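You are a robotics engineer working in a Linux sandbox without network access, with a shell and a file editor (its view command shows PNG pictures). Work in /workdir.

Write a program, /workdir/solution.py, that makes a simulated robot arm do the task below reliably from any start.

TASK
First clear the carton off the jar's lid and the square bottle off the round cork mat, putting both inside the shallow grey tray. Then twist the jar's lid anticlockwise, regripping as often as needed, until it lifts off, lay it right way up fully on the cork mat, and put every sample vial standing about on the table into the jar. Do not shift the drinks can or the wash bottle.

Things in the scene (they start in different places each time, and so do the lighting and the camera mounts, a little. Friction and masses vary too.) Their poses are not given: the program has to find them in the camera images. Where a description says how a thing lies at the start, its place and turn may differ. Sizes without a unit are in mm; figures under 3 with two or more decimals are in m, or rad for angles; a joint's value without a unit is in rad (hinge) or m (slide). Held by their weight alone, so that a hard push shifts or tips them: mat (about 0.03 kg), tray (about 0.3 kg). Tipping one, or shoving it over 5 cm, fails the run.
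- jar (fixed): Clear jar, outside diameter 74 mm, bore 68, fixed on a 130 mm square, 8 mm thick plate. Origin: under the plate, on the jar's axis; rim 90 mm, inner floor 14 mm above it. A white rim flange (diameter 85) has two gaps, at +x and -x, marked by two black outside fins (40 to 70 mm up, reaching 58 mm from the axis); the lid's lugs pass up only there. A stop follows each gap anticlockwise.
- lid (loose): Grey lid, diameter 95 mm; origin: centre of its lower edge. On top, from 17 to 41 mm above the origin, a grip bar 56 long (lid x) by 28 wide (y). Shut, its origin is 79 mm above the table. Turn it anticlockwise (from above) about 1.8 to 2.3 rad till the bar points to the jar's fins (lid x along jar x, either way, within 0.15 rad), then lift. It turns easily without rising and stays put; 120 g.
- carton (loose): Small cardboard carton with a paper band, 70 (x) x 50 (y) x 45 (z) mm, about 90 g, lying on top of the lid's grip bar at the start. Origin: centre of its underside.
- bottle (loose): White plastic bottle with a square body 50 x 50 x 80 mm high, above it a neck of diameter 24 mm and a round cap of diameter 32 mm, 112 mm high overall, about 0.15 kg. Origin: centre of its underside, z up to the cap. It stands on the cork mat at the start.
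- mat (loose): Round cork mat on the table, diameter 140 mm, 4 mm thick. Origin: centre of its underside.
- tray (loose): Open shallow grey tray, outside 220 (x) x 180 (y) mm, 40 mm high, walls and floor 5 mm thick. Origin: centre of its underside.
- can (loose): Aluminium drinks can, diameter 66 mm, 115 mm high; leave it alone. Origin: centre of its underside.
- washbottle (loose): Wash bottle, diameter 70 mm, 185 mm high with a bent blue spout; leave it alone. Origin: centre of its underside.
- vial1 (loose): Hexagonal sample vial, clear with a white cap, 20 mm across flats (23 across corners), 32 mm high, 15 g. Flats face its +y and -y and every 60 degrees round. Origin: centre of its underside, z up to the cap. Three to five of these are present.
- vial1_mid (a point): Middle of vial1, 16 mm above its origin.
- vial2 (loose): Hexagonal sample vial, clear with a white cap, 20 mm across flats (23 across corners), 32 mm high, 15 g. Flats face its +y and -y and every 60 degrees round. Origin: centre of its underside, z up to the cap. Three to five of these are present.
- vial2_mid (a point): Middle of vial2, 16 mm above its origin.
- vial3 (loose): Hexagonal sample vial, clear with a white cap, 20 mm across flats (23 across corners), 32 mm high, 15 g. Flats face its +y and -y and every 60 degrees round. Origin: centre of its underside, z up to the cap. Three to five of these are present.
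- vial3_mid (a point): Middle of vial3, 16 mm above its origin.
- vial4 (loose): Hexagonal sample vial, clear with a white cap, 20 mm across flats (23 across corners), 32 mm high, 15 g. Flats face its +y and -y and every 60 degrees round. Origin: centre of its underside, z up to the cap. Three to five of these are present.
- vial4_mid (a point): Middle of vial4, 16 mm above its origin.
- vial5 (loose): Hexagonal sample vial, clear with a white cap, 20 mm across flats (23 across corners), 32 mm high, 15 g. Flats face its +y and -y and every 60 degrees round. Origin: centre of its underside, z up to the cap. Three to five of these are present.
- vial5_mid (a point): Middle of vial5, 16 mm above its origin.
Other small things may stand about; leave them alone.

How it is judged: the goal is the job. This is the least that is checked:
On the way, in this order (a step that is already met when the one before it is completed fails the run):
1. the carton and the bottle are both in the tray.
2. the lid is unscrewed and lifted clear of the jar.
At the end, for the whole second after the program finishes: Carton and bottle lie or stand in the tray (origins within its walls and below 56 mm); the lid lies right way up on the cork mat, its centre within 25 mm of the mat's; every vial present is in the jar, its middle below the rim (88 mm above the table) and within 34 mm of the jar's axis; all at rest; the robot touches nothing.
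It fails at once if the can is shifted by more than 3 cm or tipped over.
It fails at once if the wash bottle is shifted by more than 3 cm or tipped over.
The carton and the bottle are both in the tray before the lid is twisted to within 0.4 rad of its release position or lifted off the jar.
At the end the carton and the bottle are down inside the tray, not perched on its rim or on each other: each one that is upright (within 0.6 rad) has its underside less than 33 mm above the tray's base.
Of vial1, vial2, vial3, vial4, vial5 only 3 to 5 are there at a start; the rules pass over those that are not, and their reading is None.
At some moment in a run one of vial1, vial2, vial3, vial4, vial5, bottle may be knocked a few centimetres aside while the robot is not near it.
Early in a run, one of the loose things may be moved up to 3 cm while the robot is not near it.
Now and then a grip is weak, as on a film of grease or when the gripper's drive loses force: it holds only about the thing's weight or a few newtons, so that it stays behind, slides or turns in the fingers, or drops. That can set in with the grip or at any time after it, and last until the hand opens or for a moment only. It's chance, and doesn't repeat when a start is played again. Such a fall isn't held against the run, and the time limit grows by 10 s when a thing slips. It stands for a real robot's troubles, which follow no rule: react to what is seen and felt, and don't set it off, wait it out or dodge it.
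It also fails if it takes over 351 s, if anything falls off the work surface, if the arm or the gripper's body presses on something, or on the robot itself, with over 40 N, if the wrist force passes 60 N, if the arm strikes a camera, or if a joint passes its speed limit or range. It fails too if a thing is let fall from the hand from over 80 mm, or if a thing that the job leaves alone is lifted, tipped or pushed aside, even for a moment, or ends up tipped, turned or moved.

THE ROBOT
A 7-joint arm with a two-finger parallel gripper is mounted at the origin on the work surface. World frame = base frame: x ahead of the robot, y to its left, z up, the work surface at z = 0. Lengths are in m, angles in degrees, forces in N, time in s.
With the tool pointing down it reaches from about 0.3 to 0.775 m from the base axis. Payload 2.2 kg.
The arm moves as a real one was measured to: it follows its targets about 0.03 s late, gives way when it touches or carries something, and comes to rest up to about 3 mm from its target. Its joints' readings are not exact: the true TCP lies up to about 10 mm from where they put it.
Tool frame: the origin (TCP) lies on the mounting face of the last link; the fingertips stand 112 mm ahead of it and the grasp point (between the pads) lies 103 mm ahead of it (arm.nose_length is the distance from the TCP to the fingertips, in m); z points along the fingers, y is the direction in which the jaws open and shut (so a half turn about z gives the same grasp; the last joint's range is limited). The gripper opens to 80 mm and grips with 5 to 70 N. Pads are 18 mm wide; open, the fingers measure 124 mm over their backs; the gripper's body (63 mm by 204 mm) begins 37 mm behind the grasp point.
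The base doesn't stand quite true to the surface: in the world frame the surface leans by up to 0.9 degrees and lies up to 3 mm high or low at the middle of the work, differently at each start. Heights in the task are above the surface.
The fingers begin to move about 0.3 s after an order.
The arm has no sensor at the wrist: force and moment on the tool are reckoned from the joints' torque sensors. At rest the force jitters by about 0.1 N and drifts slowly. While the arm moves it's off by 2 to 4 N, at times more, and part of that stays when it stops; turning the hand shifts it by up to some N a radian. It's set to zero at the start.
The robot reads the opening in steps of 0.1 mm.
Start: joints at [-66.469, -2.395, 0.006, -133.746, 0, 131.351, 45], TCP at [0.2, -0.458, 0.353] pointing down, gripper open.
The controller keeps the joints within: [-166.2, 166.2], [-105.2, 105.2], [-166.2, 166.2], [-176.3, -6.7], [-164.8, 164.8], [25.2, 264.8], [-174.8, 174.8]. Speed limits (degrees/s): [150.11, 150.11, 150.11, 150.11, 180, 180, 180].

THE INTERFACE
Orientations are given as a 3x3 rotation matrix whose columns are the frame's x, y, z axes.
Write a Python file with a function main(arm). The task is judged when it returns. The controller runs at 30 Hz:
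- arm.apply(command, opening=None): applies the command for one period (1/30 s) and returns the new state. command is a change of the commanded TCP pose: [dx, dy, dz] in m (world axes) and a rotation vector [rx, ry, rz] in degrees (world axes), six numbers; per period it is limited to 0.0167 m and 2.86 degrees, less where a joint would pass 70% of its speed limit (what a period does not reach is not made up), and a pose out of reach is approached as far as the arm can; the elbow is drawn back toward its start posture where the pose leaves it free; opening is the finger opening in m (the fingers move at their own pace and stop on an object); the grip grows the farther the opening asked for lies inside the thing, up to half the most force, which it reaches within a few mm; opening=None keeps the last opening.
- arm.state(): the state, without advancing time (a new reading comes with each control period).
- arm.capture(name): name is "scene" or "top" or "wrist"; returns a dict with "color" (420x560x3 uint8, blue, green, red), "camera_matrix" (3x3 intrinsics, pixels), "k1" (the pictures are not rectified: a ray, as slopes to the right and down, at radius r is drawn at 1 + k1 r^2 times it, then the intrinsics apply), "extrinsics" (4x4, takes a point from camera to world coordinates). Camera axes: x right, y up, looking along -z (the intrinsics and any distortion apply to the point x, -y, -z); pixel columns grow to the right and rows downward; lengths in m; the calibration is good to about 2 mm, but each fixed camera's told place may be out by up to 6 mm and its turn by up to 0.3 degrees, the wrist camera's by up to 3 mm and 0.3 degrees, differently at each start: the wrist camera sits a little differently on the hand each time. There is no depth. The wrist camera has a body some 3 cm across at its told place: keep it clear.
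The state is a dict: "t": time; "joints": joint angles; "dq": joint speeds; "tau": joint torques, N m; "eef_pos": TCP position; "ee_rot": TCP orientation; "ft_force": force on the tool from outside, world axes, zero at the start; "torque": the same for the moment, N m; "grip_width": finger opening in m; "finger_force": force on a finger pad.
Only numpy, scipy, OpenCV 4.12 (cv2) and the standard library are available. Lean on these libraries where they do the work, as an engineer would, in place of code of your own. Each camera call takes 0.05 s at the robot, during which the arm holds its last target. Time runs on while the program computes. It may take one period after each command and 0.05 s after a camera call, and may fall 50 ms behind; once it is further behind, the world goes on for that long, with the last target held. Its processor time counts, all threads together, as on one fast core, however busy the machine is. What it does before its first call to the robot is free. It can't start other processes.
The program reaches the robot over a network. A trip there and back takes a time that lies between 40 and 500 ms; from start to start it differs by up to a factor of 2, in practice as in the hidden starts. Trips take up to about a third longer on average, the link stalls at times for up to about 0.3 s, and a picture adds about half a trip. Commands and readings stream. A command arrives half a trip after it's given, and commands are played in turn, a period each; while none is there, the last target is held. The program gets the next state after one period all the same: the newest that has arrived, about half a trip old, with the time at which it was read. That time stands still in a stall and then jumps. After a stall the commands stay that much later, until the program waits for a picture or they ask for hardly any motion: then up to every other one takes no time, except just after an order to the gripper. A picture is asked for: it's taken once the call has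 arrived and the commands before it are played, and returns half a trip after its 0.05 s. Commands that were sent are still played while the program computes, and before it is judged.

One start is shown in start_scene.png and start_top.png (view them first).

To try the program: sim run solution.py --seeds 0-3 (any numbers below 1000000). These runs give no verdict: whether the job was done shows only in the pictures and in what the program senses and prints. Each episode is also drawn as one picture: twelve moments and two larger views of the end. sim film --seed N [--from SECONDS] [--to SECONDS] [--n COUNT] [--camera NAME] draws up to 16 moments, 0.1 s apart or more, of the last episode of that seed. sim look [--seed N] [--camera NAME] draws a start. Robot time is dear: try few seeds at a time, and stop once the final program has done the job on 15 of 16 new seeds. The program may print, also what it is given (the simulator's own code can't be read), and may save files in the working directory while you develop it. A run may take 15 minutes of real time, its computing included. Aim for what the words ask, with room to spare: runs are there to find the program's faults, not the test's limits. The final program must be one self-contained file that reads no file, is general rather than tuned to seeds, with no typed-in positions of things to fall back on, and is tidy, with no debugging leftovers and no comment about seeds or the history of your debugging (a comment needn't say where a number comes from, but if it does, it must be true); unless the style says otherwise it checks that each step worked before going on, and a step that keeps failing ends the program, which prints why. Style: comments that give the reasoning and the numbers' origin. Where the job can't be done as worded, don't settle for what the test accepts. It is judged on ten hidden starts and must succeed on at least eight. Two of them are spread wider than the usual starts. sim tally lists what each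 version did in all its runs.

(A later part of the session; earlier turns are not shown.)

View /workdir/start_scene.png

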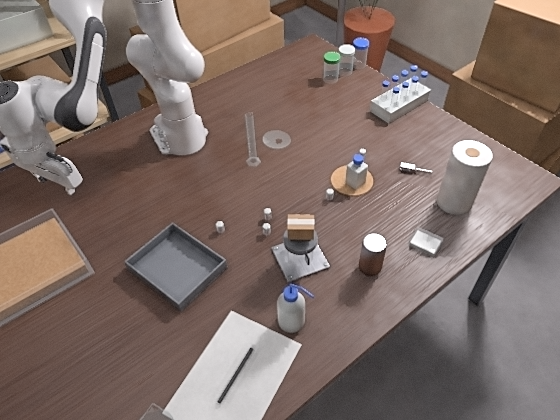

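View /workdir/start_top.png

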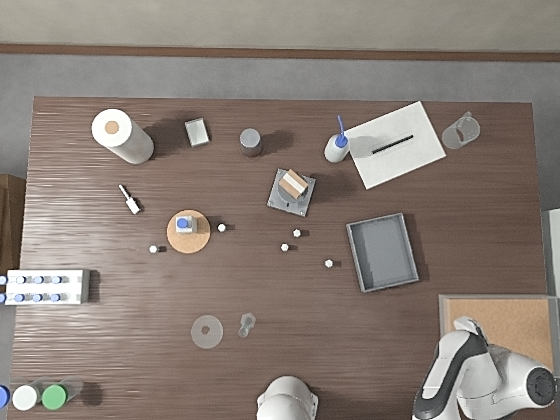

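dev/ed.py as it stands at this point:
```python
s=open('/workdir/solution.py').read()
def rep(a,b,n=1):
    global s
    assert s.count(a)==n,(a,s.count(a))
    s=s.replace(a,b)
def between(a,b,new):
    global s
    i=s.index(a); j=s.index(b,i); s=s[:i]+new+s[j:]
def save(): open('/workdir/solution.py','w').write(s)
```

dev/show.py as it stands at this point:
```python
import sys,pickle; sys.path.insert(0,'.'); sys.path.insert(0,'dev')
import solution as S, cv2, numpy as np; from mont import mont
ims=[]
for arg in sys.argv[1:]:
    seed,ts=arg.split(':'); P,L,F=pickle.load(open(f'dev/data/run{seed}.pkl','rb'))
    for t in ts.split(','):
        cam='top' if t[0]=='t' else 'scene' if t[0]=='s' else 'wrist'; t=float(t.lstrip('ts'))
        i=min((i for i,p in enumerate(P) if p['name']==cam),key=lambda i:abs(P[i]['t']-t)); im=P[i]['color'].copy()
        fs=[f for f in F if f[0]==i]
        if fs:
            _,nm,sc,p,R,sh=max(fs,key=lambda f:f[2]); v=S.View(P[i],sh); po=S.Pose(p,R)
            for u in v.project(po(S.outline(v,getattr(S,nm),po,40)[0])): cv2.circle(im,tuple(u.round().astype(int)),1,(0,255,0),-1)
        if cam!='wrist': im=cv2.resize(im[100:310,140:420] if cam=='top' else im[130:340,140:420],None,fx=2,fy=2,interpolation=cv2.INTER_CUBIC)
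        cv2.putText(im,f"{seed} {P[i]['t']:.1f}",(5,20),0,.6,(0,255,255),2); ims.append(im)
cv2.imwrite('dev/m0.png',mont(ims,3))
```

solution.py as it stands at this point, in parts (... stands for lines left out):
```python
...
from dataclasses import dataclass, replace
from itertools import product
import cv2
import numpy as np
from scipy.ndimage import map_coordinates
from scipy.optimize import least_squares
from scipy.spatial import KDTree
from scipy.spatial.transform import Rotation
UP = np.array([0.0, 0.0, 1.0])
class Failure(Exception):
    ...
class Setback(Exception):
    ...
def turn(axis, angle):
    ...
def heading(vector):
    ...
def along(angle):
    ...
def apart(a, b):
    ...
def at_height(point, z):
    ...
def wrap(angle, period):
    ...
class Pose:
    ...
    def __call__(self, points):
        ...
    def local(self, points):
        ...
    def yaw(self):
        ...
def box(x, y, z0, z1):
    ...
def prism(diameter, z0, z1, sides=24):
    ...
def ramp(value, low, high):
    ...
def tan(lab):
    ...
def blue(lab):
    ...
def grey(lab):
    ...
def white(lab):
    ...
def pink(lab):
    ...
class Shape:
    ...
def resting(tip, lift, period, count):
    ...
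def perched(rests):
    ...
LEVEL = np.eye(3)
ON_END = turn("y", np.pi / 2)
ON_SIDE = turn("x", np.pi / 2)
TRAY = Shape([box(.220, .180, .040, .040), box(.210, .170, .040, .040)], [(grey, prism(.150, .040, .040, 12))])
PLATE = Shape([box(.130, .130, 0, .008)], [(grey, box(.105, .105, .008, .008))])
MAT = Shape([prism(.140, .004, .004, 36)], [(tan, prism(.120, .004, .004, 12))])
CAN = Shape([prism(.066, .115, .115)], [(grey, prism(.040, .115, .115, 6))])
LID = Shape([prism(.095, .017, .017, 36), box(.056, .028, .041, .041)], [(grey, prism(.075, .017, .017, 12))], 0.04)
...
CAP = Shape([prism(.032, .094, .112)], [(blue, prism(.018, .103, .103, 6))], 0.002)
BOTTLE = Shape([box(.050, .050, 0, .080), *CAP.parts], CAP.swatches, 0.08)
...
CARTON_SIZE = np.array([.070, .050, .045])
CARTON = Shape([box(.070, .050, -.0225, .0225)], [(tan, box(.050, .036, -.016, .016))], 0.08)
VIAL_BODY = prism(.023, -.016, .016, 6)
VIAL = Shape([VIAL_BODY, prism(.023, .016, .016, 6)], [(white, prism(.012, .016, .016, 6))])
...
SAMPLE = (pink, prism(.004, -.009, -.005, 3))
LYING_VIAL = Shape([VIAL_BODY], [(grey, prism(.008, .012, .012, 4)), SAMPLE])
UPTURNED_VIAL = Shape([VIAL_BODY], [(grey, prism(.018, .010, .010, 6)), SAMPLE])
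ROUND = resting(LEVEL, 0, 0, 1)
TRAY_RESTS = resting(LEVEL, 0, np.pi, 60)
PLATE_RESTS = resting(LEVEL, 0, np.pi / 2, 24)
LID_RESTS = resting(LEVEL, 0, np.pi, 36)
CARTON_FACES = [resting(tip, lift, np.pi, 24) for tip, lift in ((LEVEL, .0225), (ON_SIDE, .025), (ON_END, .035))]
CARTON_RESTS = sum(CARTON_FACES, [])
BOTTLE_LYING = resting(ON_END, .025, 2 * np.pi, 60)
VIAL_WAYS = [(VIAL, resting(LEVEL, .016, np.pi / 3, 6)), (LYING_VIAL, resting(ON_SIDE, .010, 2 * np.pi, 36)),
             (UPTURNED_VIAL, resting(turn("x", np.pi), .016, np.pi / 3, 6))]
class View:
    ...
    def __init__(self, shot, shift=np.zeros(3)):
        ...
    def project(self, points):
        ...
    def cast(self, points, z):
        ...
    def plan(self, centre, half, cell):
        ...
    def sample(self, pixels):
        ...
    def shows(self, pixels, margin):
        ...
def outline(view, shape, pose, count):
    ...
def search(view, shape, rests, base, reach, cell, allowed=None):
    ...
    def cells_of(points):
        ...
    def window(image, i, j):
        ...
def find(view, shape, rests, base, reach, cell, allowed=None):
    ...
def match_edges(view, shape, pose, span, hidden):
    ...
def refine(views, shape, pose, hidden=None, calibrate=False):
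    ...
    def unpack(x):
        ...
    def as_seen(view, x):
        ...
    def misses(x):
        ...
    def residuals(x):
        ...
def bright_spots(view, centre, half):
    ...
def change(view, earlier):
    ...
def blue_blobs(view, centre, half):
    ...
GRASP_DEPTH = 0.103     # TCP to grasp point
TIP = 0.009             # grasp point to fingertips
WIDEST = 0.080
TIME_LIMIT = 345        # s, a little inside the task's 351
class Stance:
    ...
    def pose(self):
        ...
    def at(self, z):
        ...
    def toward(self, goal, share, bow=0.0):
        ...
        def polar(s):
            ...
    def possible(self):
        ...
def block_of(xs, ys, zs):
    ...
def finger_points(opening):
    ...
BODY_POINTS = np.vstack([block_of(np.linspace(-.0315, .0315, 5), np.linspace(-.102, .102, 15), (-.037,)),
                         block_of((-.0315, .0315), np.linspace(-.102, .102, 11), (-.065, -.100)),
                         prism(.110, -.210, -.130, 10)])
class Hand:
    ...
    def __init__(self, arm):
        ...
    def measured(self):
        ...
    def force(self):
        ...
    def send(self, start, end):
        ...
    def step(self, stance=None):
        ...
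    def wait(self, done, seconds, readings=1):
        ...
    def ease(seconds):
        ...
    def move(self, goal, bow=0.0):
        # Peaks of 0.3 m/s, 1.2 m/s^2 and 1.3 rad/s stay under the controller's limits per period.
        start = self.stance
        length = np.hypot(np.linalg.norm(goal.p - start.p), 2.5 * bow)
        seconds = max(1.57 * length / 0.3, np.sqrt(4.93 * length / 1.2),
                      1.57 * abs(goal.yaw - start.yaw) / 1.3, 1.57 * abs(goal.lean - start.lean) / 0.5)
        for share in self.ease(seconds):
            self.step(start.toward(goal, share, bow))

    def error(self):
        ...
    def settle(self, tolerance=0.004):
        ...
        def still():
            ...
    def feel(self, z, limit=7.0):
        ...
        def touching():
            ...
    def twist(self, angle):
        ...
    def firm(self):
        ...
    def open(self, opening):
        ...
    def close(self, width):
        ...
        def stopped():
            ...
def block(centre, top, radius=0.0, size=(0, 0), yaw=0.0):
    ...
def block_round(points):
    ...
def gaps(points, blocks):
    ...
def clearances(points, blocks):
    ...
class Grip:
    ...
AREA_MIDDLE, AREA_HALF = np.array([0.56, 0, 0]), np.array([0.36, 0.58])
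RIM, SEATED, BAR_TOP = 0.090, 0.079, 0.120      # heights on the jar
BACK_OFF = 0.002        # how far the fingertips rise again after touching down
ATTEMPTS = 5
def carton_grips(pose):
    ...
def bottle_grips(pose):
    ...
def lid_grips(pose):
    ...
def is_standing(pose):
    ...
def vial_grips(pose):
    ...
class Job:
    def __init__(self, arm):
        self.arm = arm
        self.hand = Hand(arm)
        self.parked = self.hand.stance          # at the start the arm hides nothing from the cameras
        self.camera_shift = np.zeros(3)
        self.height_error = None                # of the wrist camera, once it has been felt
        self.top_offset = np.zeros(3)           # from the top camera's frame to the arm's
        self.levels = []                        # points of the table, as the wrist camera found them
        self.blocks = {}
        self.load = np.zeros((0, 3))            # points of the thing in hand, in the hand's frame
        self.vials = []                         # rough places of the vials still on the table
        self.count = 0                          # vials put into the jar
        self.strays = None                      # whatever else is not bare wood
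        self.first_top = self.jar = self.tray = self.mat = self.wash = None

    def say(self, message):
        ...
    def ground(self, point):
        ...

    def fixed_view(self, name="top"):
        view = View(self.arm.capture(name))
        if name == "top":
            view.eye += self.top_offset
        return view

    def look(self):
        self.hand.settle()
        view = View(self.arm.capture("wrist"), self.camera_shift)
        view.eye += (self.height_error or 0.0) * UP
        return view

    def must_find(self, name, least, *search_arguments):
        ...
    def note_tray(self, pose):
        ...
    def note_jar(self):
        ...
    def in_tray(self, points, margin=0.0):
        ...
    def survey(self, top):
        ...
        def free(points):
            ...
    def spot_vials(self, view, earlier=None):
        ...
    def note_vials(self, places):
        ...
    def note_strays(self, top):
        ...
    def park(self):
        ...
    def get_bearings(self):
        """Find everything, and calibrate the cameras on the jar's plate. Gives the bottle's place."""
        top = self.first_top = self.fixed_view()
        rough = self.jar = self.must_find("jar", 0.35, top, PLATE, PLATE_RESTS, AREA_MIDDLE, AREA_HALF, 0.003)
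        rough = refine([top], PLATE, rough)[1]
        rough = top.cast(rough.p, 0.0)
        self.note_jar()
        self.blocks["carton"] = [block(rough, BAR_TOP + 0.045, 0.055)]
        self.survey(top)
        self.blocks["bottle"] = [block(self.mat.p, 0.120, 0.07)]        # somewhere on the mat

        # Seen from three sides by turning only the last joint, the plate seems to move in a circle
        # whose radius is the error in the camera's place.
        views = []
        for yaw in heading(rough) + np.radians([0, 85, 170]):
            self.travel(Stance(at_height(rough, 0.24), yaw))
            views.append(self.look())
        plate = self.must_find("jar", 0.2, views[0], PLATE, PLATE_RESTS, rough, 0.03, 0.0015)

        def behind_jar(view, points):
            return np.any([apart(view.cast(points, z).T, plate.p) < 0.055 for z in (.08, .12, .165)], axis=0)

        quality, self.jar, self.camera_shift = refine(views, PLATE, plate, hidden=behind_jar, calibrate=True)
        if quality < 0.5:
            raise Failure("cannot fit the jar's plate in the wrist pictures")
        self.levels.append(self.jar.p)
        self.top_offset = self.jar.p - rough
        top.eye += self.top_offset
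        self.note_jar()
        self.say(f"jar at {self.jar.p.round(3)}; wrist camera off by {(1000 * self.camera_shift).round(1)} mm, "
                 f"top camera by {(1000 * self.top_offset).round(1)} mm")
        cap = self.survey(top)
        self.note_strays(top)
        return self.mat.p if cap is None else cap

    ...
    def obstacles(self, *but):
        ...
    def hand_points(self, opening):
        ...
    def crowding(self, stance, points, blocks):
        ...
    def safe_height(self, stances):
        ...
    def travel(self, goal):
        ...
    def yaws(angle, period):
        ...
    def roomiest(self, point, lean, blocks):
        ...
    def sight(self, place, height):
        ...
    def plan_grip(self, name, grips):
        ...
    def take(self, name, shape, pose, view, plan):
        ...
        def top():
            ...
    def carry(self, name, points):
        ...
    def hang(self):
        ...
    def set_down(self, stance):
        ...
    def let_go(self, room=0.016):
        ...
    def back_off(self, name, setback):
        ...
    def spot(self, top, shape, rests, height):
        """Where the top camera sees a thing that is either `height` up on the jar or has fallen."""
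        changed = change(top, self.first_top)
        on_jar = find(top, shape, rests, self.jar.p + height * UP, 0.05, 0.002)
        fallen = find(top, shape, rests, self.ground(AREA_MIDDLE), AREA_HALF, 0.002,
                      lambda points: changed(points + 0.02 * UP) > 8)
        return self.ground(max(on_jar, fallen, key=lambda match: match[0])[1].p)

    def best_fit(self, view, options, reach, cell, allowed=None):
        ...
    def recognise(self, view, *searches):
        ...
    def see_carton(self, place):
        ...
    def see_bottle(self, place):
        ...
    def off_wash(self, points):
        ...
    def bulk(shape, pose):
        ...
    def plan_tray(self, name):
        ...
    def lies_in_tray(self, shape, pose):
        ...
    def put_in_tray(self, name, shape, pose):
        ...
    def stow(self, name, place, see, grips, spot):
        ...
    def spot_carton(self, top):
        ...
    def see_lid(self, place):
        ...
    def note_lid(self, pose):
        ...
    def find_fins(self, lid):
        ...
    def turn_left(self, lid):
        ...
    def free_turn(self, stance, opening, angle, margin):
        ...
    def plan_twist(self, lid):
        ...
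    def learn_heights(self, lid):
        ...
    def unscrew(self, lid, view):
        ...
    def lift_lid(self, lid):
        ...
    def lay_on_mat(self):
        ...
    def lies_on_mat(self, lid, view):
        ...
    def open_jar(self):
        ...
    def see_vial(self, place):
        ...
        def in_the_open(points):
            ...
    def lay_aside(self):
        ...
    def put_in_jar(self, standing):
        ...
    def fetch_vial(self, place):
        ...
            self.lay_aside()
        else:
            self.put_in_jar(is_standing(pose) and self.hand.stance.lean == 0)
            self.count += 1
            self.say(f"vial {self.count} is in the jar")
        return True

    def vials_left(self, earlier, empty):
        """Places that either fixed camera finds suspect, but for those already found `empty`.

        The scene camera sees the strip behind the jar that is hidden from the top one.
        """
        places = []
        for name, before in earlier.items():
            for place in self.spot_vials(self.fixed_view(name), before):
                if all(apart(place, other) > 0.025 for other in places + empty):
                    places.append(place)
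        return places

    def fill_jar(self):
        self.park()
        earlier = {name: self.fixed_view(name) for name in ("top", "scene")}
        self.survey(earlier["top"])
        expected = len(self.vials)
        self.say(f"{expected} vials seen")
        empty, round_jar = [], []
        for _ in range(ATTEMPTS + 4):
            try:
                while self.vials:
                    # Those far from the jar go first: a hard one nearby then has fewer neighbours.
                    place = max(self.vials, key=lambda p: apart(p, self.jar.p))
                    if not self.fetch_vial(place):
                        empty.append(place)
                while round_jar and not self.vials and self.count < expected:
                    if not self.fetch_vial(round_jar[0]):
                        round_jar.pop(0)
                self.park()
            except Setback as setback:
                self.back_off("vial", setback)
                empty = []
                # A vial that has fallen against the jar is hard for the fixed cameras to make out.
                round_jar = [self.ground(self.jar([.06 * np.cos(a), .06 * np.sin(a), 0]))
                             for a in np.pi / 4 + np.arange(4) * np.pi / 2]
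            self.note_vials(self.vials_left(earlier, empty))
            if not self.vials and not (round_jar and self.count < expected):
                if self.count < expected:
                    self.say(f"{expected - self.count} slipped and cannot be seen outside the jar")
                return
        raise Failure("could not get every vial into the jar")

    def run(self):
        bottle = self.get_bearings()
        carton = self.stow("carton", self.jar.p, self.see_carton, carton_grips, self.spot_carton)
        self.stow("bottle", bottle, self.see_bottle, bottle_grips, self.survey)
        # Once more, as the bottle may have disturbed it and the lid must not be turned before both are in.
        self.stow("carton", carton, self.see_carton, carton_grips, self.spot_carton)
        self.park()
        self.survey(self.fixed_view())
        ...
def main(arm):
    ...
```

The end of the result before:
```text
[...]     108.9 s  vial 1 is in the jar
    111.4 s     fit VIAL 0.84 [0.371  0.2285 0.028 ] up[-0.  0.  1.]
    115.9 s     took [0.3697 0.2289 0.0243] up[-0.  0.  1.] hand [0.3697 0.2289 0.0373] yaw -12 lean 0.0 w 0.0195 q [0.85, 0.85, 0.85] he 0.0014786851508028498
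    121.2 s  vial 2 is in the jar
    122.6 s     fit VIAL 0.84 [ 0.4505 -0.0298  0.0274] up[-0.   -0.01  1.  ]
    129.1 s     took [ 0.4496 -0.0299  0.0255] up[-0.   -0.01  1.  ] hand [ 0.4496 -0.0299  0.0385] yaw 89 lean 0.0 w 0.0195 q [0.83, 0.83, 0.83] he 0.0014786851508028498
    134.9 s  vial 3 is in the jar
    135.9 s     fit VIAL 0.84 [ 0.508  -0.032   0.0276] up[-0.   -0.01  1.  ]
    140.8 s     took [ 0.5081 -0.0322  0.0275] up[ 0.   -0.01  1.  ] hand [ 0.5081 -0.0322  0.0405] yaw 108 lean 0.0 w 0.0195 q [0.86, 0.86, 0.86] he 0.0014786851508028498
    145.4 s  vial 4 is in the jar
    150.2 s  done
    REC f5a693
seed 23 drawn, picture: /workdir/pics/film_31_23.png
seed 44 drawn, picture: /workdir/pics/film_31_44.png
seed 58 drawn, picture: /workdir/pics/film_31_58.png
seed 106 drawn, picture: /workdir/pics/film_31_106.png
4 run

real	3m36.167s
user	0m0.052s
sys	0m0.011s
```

```bash
cd /workdir; python3 dev/show.py 106:t180 58:t153 23:t150 44:t0,t86,t146,t168,123.8,150.2; python3 - <<'E'
import pickle,numpy as np
P,L,F=pickle.load(open('/workdir/dev/data/run44.pkl','rb'))
np.set_printoptions(precision=0,suppress=True,linewidth=200)
for c,o,s in L[::3]:
    if np.abs(s['dq']/[150,150,150,150,180,180,180]).max()>.5: print(round(s['t'],1),s['joints'],s['dq'])
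E
```

View /workdir/dev/m0.png

```text
20.5 [  -4.    9.   -3. -133.    0.  142.  -75.] [-26.  -1.  -7.  -4.   1.   3. -91.]
20.8 [ -10.    9.   -5. -134.    0.  143.  -98.] [-31.  -1.  -9.  -4.   1.   4. -93.]
124.8 [  -1.    3.   -3. -154.    8.  160.   -4.] [  -6.   18.   14.   -1.   69.   33. -117.]
124.9 [  -2.    5.   -1. -154.   16.  163.  -16.] [ -12.   16.   20.    5.   77.   16. -116.]
125.0 [  -3.    6.    1. -153.   24.  164.  -29.] [ -21.   15.   28.   12.   83.    2. -125.]
125.1 [  -5.    8.    4. -152.   31.  164.  -39.] [ -26.   17.   29.   15.   73.   -1. -115.]
```

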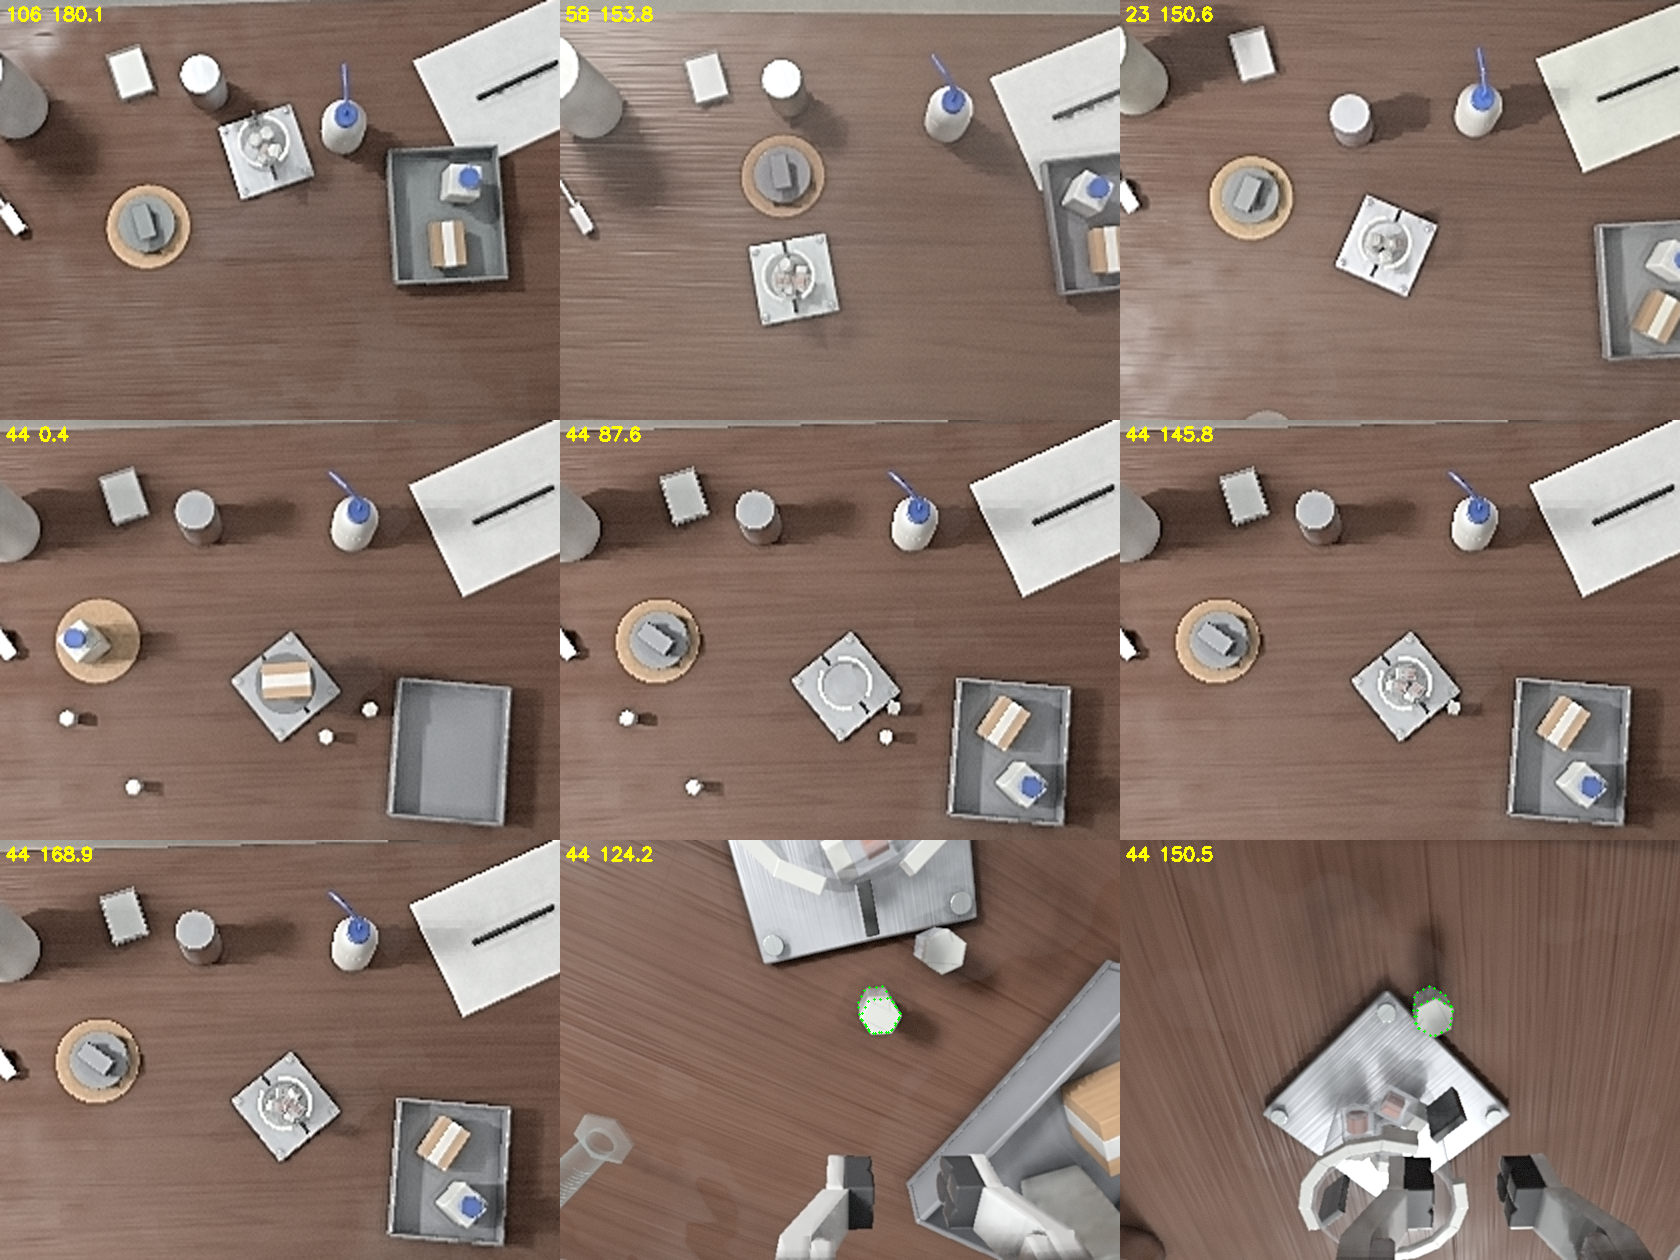

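```bash
cd /workdir; python3 - <<'E'
import sys; sys.path.insert(0,'dev')
from ed import *
between("    def fill_jar(","    def run(",'''    def fill_jar(self):
        self.park()
        before = self.fixed_views()
        self.survey(before["top"])
        self.say(f"{self.expected} vials to fetch")
        empty, hideouts = [], []
        for _ in range(2 * ATTEMPTS):
            try:
                while self.vials or (hideouts and self.count < self.expected):
                    # Those far from the jar go first: a hard one nearby then has fewer neighbours.
                    place = max(self.vials or hideouts, key=lambda p: apart(p, self.jar.p))
                    if not self.fetch_vial(place):
                        empty.append(place)
                        hideouts = [p for p in hideouts if p is not place]
                self.park()
            except Setback as setback:
                self.back_off("vial", setback)
                empty = []
            now = self.fixed_views()
            self.note_vials(self.suspects(now, before, empty))
            hideouts = []
            if self.count + len(self.vials) < self.expected:
                # One is missing. It may have been knocked aside earlier on, or lie against the jar
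                # where the fixed cameras cannot make it out, or have slipped into the jar.
                corners = [self.ground(self.jar.p + 0.06 * along(self.jar.yaw + k * np.pi / 4)) for k in (1, 3, 5, 7)]
                hideouts = (self.suspects(now, self.first, empty + self.vials)
                            + [p for p in corners if all(apart(p, other) > 0.01 for other in empty)])
            if not self.vials and not hideouts:
                if self.count < self.expected:
                    self.say(f"{self.expected - self.count} vial(s) not found outside the jar, so taken to be in it")
                return
        raise Failure("could not get every vial into the jar")

''')
between("    def vials_left(","    def fill_jar",'''    def suspects(self, now, before, known):
        """Places where either fixed camera may be seeing a vial, but for those `known` already.

        The scene camera sees the strip behind the jar that is hidden from the top one.
        """
        places = []
        for name in now:
            for place in self.spot_vials(now[name], before[name]):
                if all(apart(place, other) > 0.025 for other in places + known):
                    places.append(place)
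        return places

''')
rep('''    def look(self):''','''    def fixed_views(self):
        return {name: self.fixed_view(name) for name in ("top", "scene")}

    def look(self):''')
rep("        top = self.first_top = self.fixed_view()\n","        self.first = self.fixed_views()\n        top = self.first[\"top\"]\n")
rep("change(top, self.first_top)",'change(top, self.first["top"])')
rep("self.first_top = self.jar","self.first = self.jar")
rep("        self.count = 0  ","        self.expected = 0                       # vials seen standing about\n        self.count = 0  ")
rep('''        self.note_strays(top)
''','''        self.note_strays(top)
        self.expected = len(self.vials)
''')
rep('''        self.say(f"{self.expected} vials to fetch")''','''        self.expected = max(self.expected, len(self.vials))
        self.say(f"{self.expected} vials to fetch")''')
rep('''        seconds = max(1.57 * length / 0.3, np.sqrt(4.93 * length / 1.2),
                      1.57 * abs(goal.yaw - start.yaw) / 1.3,''','''        spin = 0.7 if start.lean or goal.lean else 1.3      # a leaning hand turns by several joints, and faster
        seconds = max(1.57 * length / 0.3, np.sqrt(4.93 * length / 1.2),
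                      1.57 * abs(goal.yaw - start.yaw) / spin,''')
save()
E
cat > dev/t_spot.py <<'E'
import sys,pickle; sys.path.insert(0,'.')
from solution import *
np.set_printoptions(precision=3,suppress=True,linewidth=220)
for seed in (0,1,3,4,5,6,7,23,44,58,106):
    P,L,F=pickle.load(open(f'dev/data/run{seed}.pkl','rb'))
    T=[p for p in P if p['name']=='top']; first=View(T[0]); _,jar=find(first,PLATE,PLATE_RESTS,AREA_MIDDLE,AREA_HALF,.003)
    def parked(p):
        s=min(L,key=lambda l:abs(l[2]['t']-p['t']))[2]; return s['eef_pos'][1]<-.44 and s['eef_pos'][0]<.22
    for p in [p for p in T if parked(p) and p['t']<140][:5]:
        top=View(p); ch=change(top,first); o=f"{seed} {p['t']:5.1f}"
        for nm,sh,r,h in(('carton',CARTON,CARTON_RESTS,BAR_TOP),('lid',LID,LID_RESTS[::3],SEATED)):
            a=find(top,sh,r,jar.p+h*UP,.05,.002); b=find(top,sh,r,AREA_MIDDLE,AREA_HALF,.002,lambda q:ch(q+.02*UP)>8)
            o+=f"   {nm} jar {a[0]:.2f} fallen {b[0]:.2f} {b[1].p[:2]}"
        print(o)
E
python3 dev/t_spot.py
```

```text
0   0.5   carton jar 0.64 fallen 0.00 [ 0.188 -0.594]   lid jar 0.38 fallen 0.00 [ 0.188 -0.594]
0  29.9   carton jar 0.10 fallen 0.66 [ 0.684 -0.228]   lid jar 0.68 fallen 0.57 [ 0.679 -0.101]
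0  67.7   carton jar 0.10 fallen 0.74 [ 0.479 -0.333]   lid jar 0.68 fallen 0.58 [ 0.679 -0.101]
0  99.6   carton jar 0.10 fallen 0.75 [ 0.479 -0.333]   lid jar 0.68 fallen 0.58 [ 0.679 -0.101]
0 132.6   carton jar 0.10 fallen 0.75 [ 0.479 -0.333]   lid jar 0.38 fallen 0.50 [0.673 0.116]
1   0.4   carton jar 0.65 fallen 0.00 [ 0.188 -0.594]   lid jar 0.43 fallen 0.00 [ 0.188 -0.594]
1  28.1   carton jar 0.11 fallen 0.81 [ 0.554 -0.242]   lid jar 0.64 fallen 0.54 [ 0.562 -0.02 ]
1  63.2   carton jar 0.11 fallen 0.56 [ 0.489 -0.378]   lid jar 0.64 fallen 0.53 [ 0.562 -0.02 ]
1  88.9   carton jar 0.11 fallen 0.59 [ 0.489 -0.378]   lid jar 0.64 fallen 0.54 [ 0.562 -0.02 ]
1 112.3   carton jar 0.11 fallen 0.59 [ 0.489 -0.378]   lid jar 0.39 fallen 0.72 [0.673 0.116]
3   0.3   carton jar 0.53 fallen 0.00 [ 0.188 -0.594]   lid jar 0.37 fallen 0.00 [ 0.188 -0.594]
3  27.1   carton jar 0.09 fallen 0.54 [ 0.56  -0.317]   lid jar 0.51 fallen 0.50 [ 0.683 -0.119]
3  46.7   carton jar 0.09 fallen 0.54 [ 0.56  -0.317]   lid jar 0.52 fallen 0.50 [ 0.683 -0.119]
3  67.3   carton jar 0.09 fallen 0.39 [ 0.56 -0.32]   lid jar 0.52 fallen 0.50 [ 0.683 -0.119]
3  91.7   carton jar 0.09 fallen 0.56 [ 0.56  -0.319]   lid jar 0.51 fallen 0.50 [ 0.683 -0.119]
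4   0.5   carton jar 0.60 fallen 0.00 [ 0.188 -0.594]   lid jar 0.52 fallen 0.00 [ 0.188 -0.594]
4  28.4   carton jar 0.10 fallen 0.57 [ 0.531 -0.321]   lid jar 0.70 fallen 0.62 [ 0.547 -0.024]
4  50.7   carton jar 0.10 fallen 0.55 [ 0.528 -0.324]   lid jar 0.70 fallen 0.63 [ 0.547 -0.024]
4  58.9   carton jar 0.10 fallen 0.55 [ 0.528 -0.324]   lid jar 0.70 fallen 0.63 [ 0.547 -0.024]
4  93.5   carton jar 0.11 fallen 0.55 [ 0.528 -0.324]   lid jar 0.36 fallen 0.59 [0.574 0.211]
5   0.5   carton jar 0.63 fallen 0.00 [ 0.188 -0.594]   lid jar 0.48 fallen 0.00 [ 0.188 -0.594]
5  54.8   carton jar 0.10 fallen 0.61 [ 0.569 -0.368]   lid jar 0.54 fallen 0.47 [0.539 0.08 ]
5  81.4   carton jar 0.12 fallen 0.60 [ 0.569 -0.369]   lid jar 0.58 fallen 0.52 [0.539 0.077]
5 101.5   carton jar 0.12 fallen 0.60 [ 0.569 -0.368]   lid jar 0.58 fallen 0.53 [0.541 0.077]
5 126.9   carton jar 0.11 fallen 0.60 [ 0.569 -0.369]   lid jar 0.42 fallen 0.62 [0.484 0.29 ]
6   0.4   carton jar 0.61 fallen 0.00 [ 0.188 -0.594]   lid jar 0.45 fallen 0.00 [ 0.188 -0.594]
6  55.0   carton jar 0.10 fallen 0.63 [ 0.57  -0.284]   lid jar 0.67 fallen 0.60 [ 0.644 -0.093]
6  89.8   carton jar 0.10 fallen 0.63 [ 0.57  -0.284]   lid jar 0.35 fallen 0.66 [0.549 0.328]
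7   0.5   carton jar 0.61 fallen 0.00 [ 0.188 -0.594]   lid jar 0.54 fallen 0.00 [ 0.188 -0.594]
7  57.5   carton jar 0.10 fallen 0.56 [ 0.554 -0.322]   lid jar 0.66 fallen 0.59 [0.58  0.136]
7  90.3   carton jar 0.17 fallen 0.56 [ 0.554 -0.32 ]   lid jar 0.40 fallen 0.65 [0.623 0.293]
23   0.4   carton jar 0.63 fallen 0.00 [ 0.188 -0.594]   lid jar 0.50 fallen 0.00 [ 0.188 -0.594]
23  57.3   carton jar 0.10 fallen 0.55 [ 0.423 -0.385]   lid jar 0.62 fallen 0.60 [0.539 0.069]
23  91.0   carton jar 0.11 fallen 0.56 [ 0.423 -0.385]   lid jar 0.33 fallen 0.64 [0.612 0.293]
44   0.4   carton jar 0.73 fallen 0.00 [ 0.188 -0.594]   lid jar 0.44 fallen 0.00 [ 0.188 -0.594]
44  56.9   carton jar 0.10 fallen 0.74 [ 0.461 -0.214]   lid jar 0.55 fallen 0.48 [0.53  0.039]
44  87.6   carton jar 0.11 fallen 0.74 [ 0.461 -0.214]   lid jar 0.38 fallen 0.58 [0.61  0.341]
58   0.4   carton jar 0.60 fallen 0.00 [ 0.188 -0.594]   lid jar 0.48 fallen 0.00 [ 0.188 -0.594]
58  55.4   carton jar 0.11 fallen 0.54 [ 0.569 -0.369]   lid jar 0.64 fallen 0.57 [0.516 0.146]
58  87.7   carton jar 0.10 fallen 0.54 [ 0.569 -0.369]   lid jar 0.37 fallen 0.58 [0.685 0.162]
106   0.4   carton jar 0.58 fallen 0.00 [ 0.188 -0.594]   lid jar 0.47 fallen 0.00 [ 0.188 -0.594]
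106  61.1   carton jar 0.11 fallen 0.61 [ 0.542 -0.223]   lid jar 0.67 fallen 0.60 [0.727 0.074]
106 106.4   carton jar 0.11 fallen 0.61 [ 0.542 -0.223]   lid jar 0.39 fallen 0.60 [0.593 0.27 ]
```

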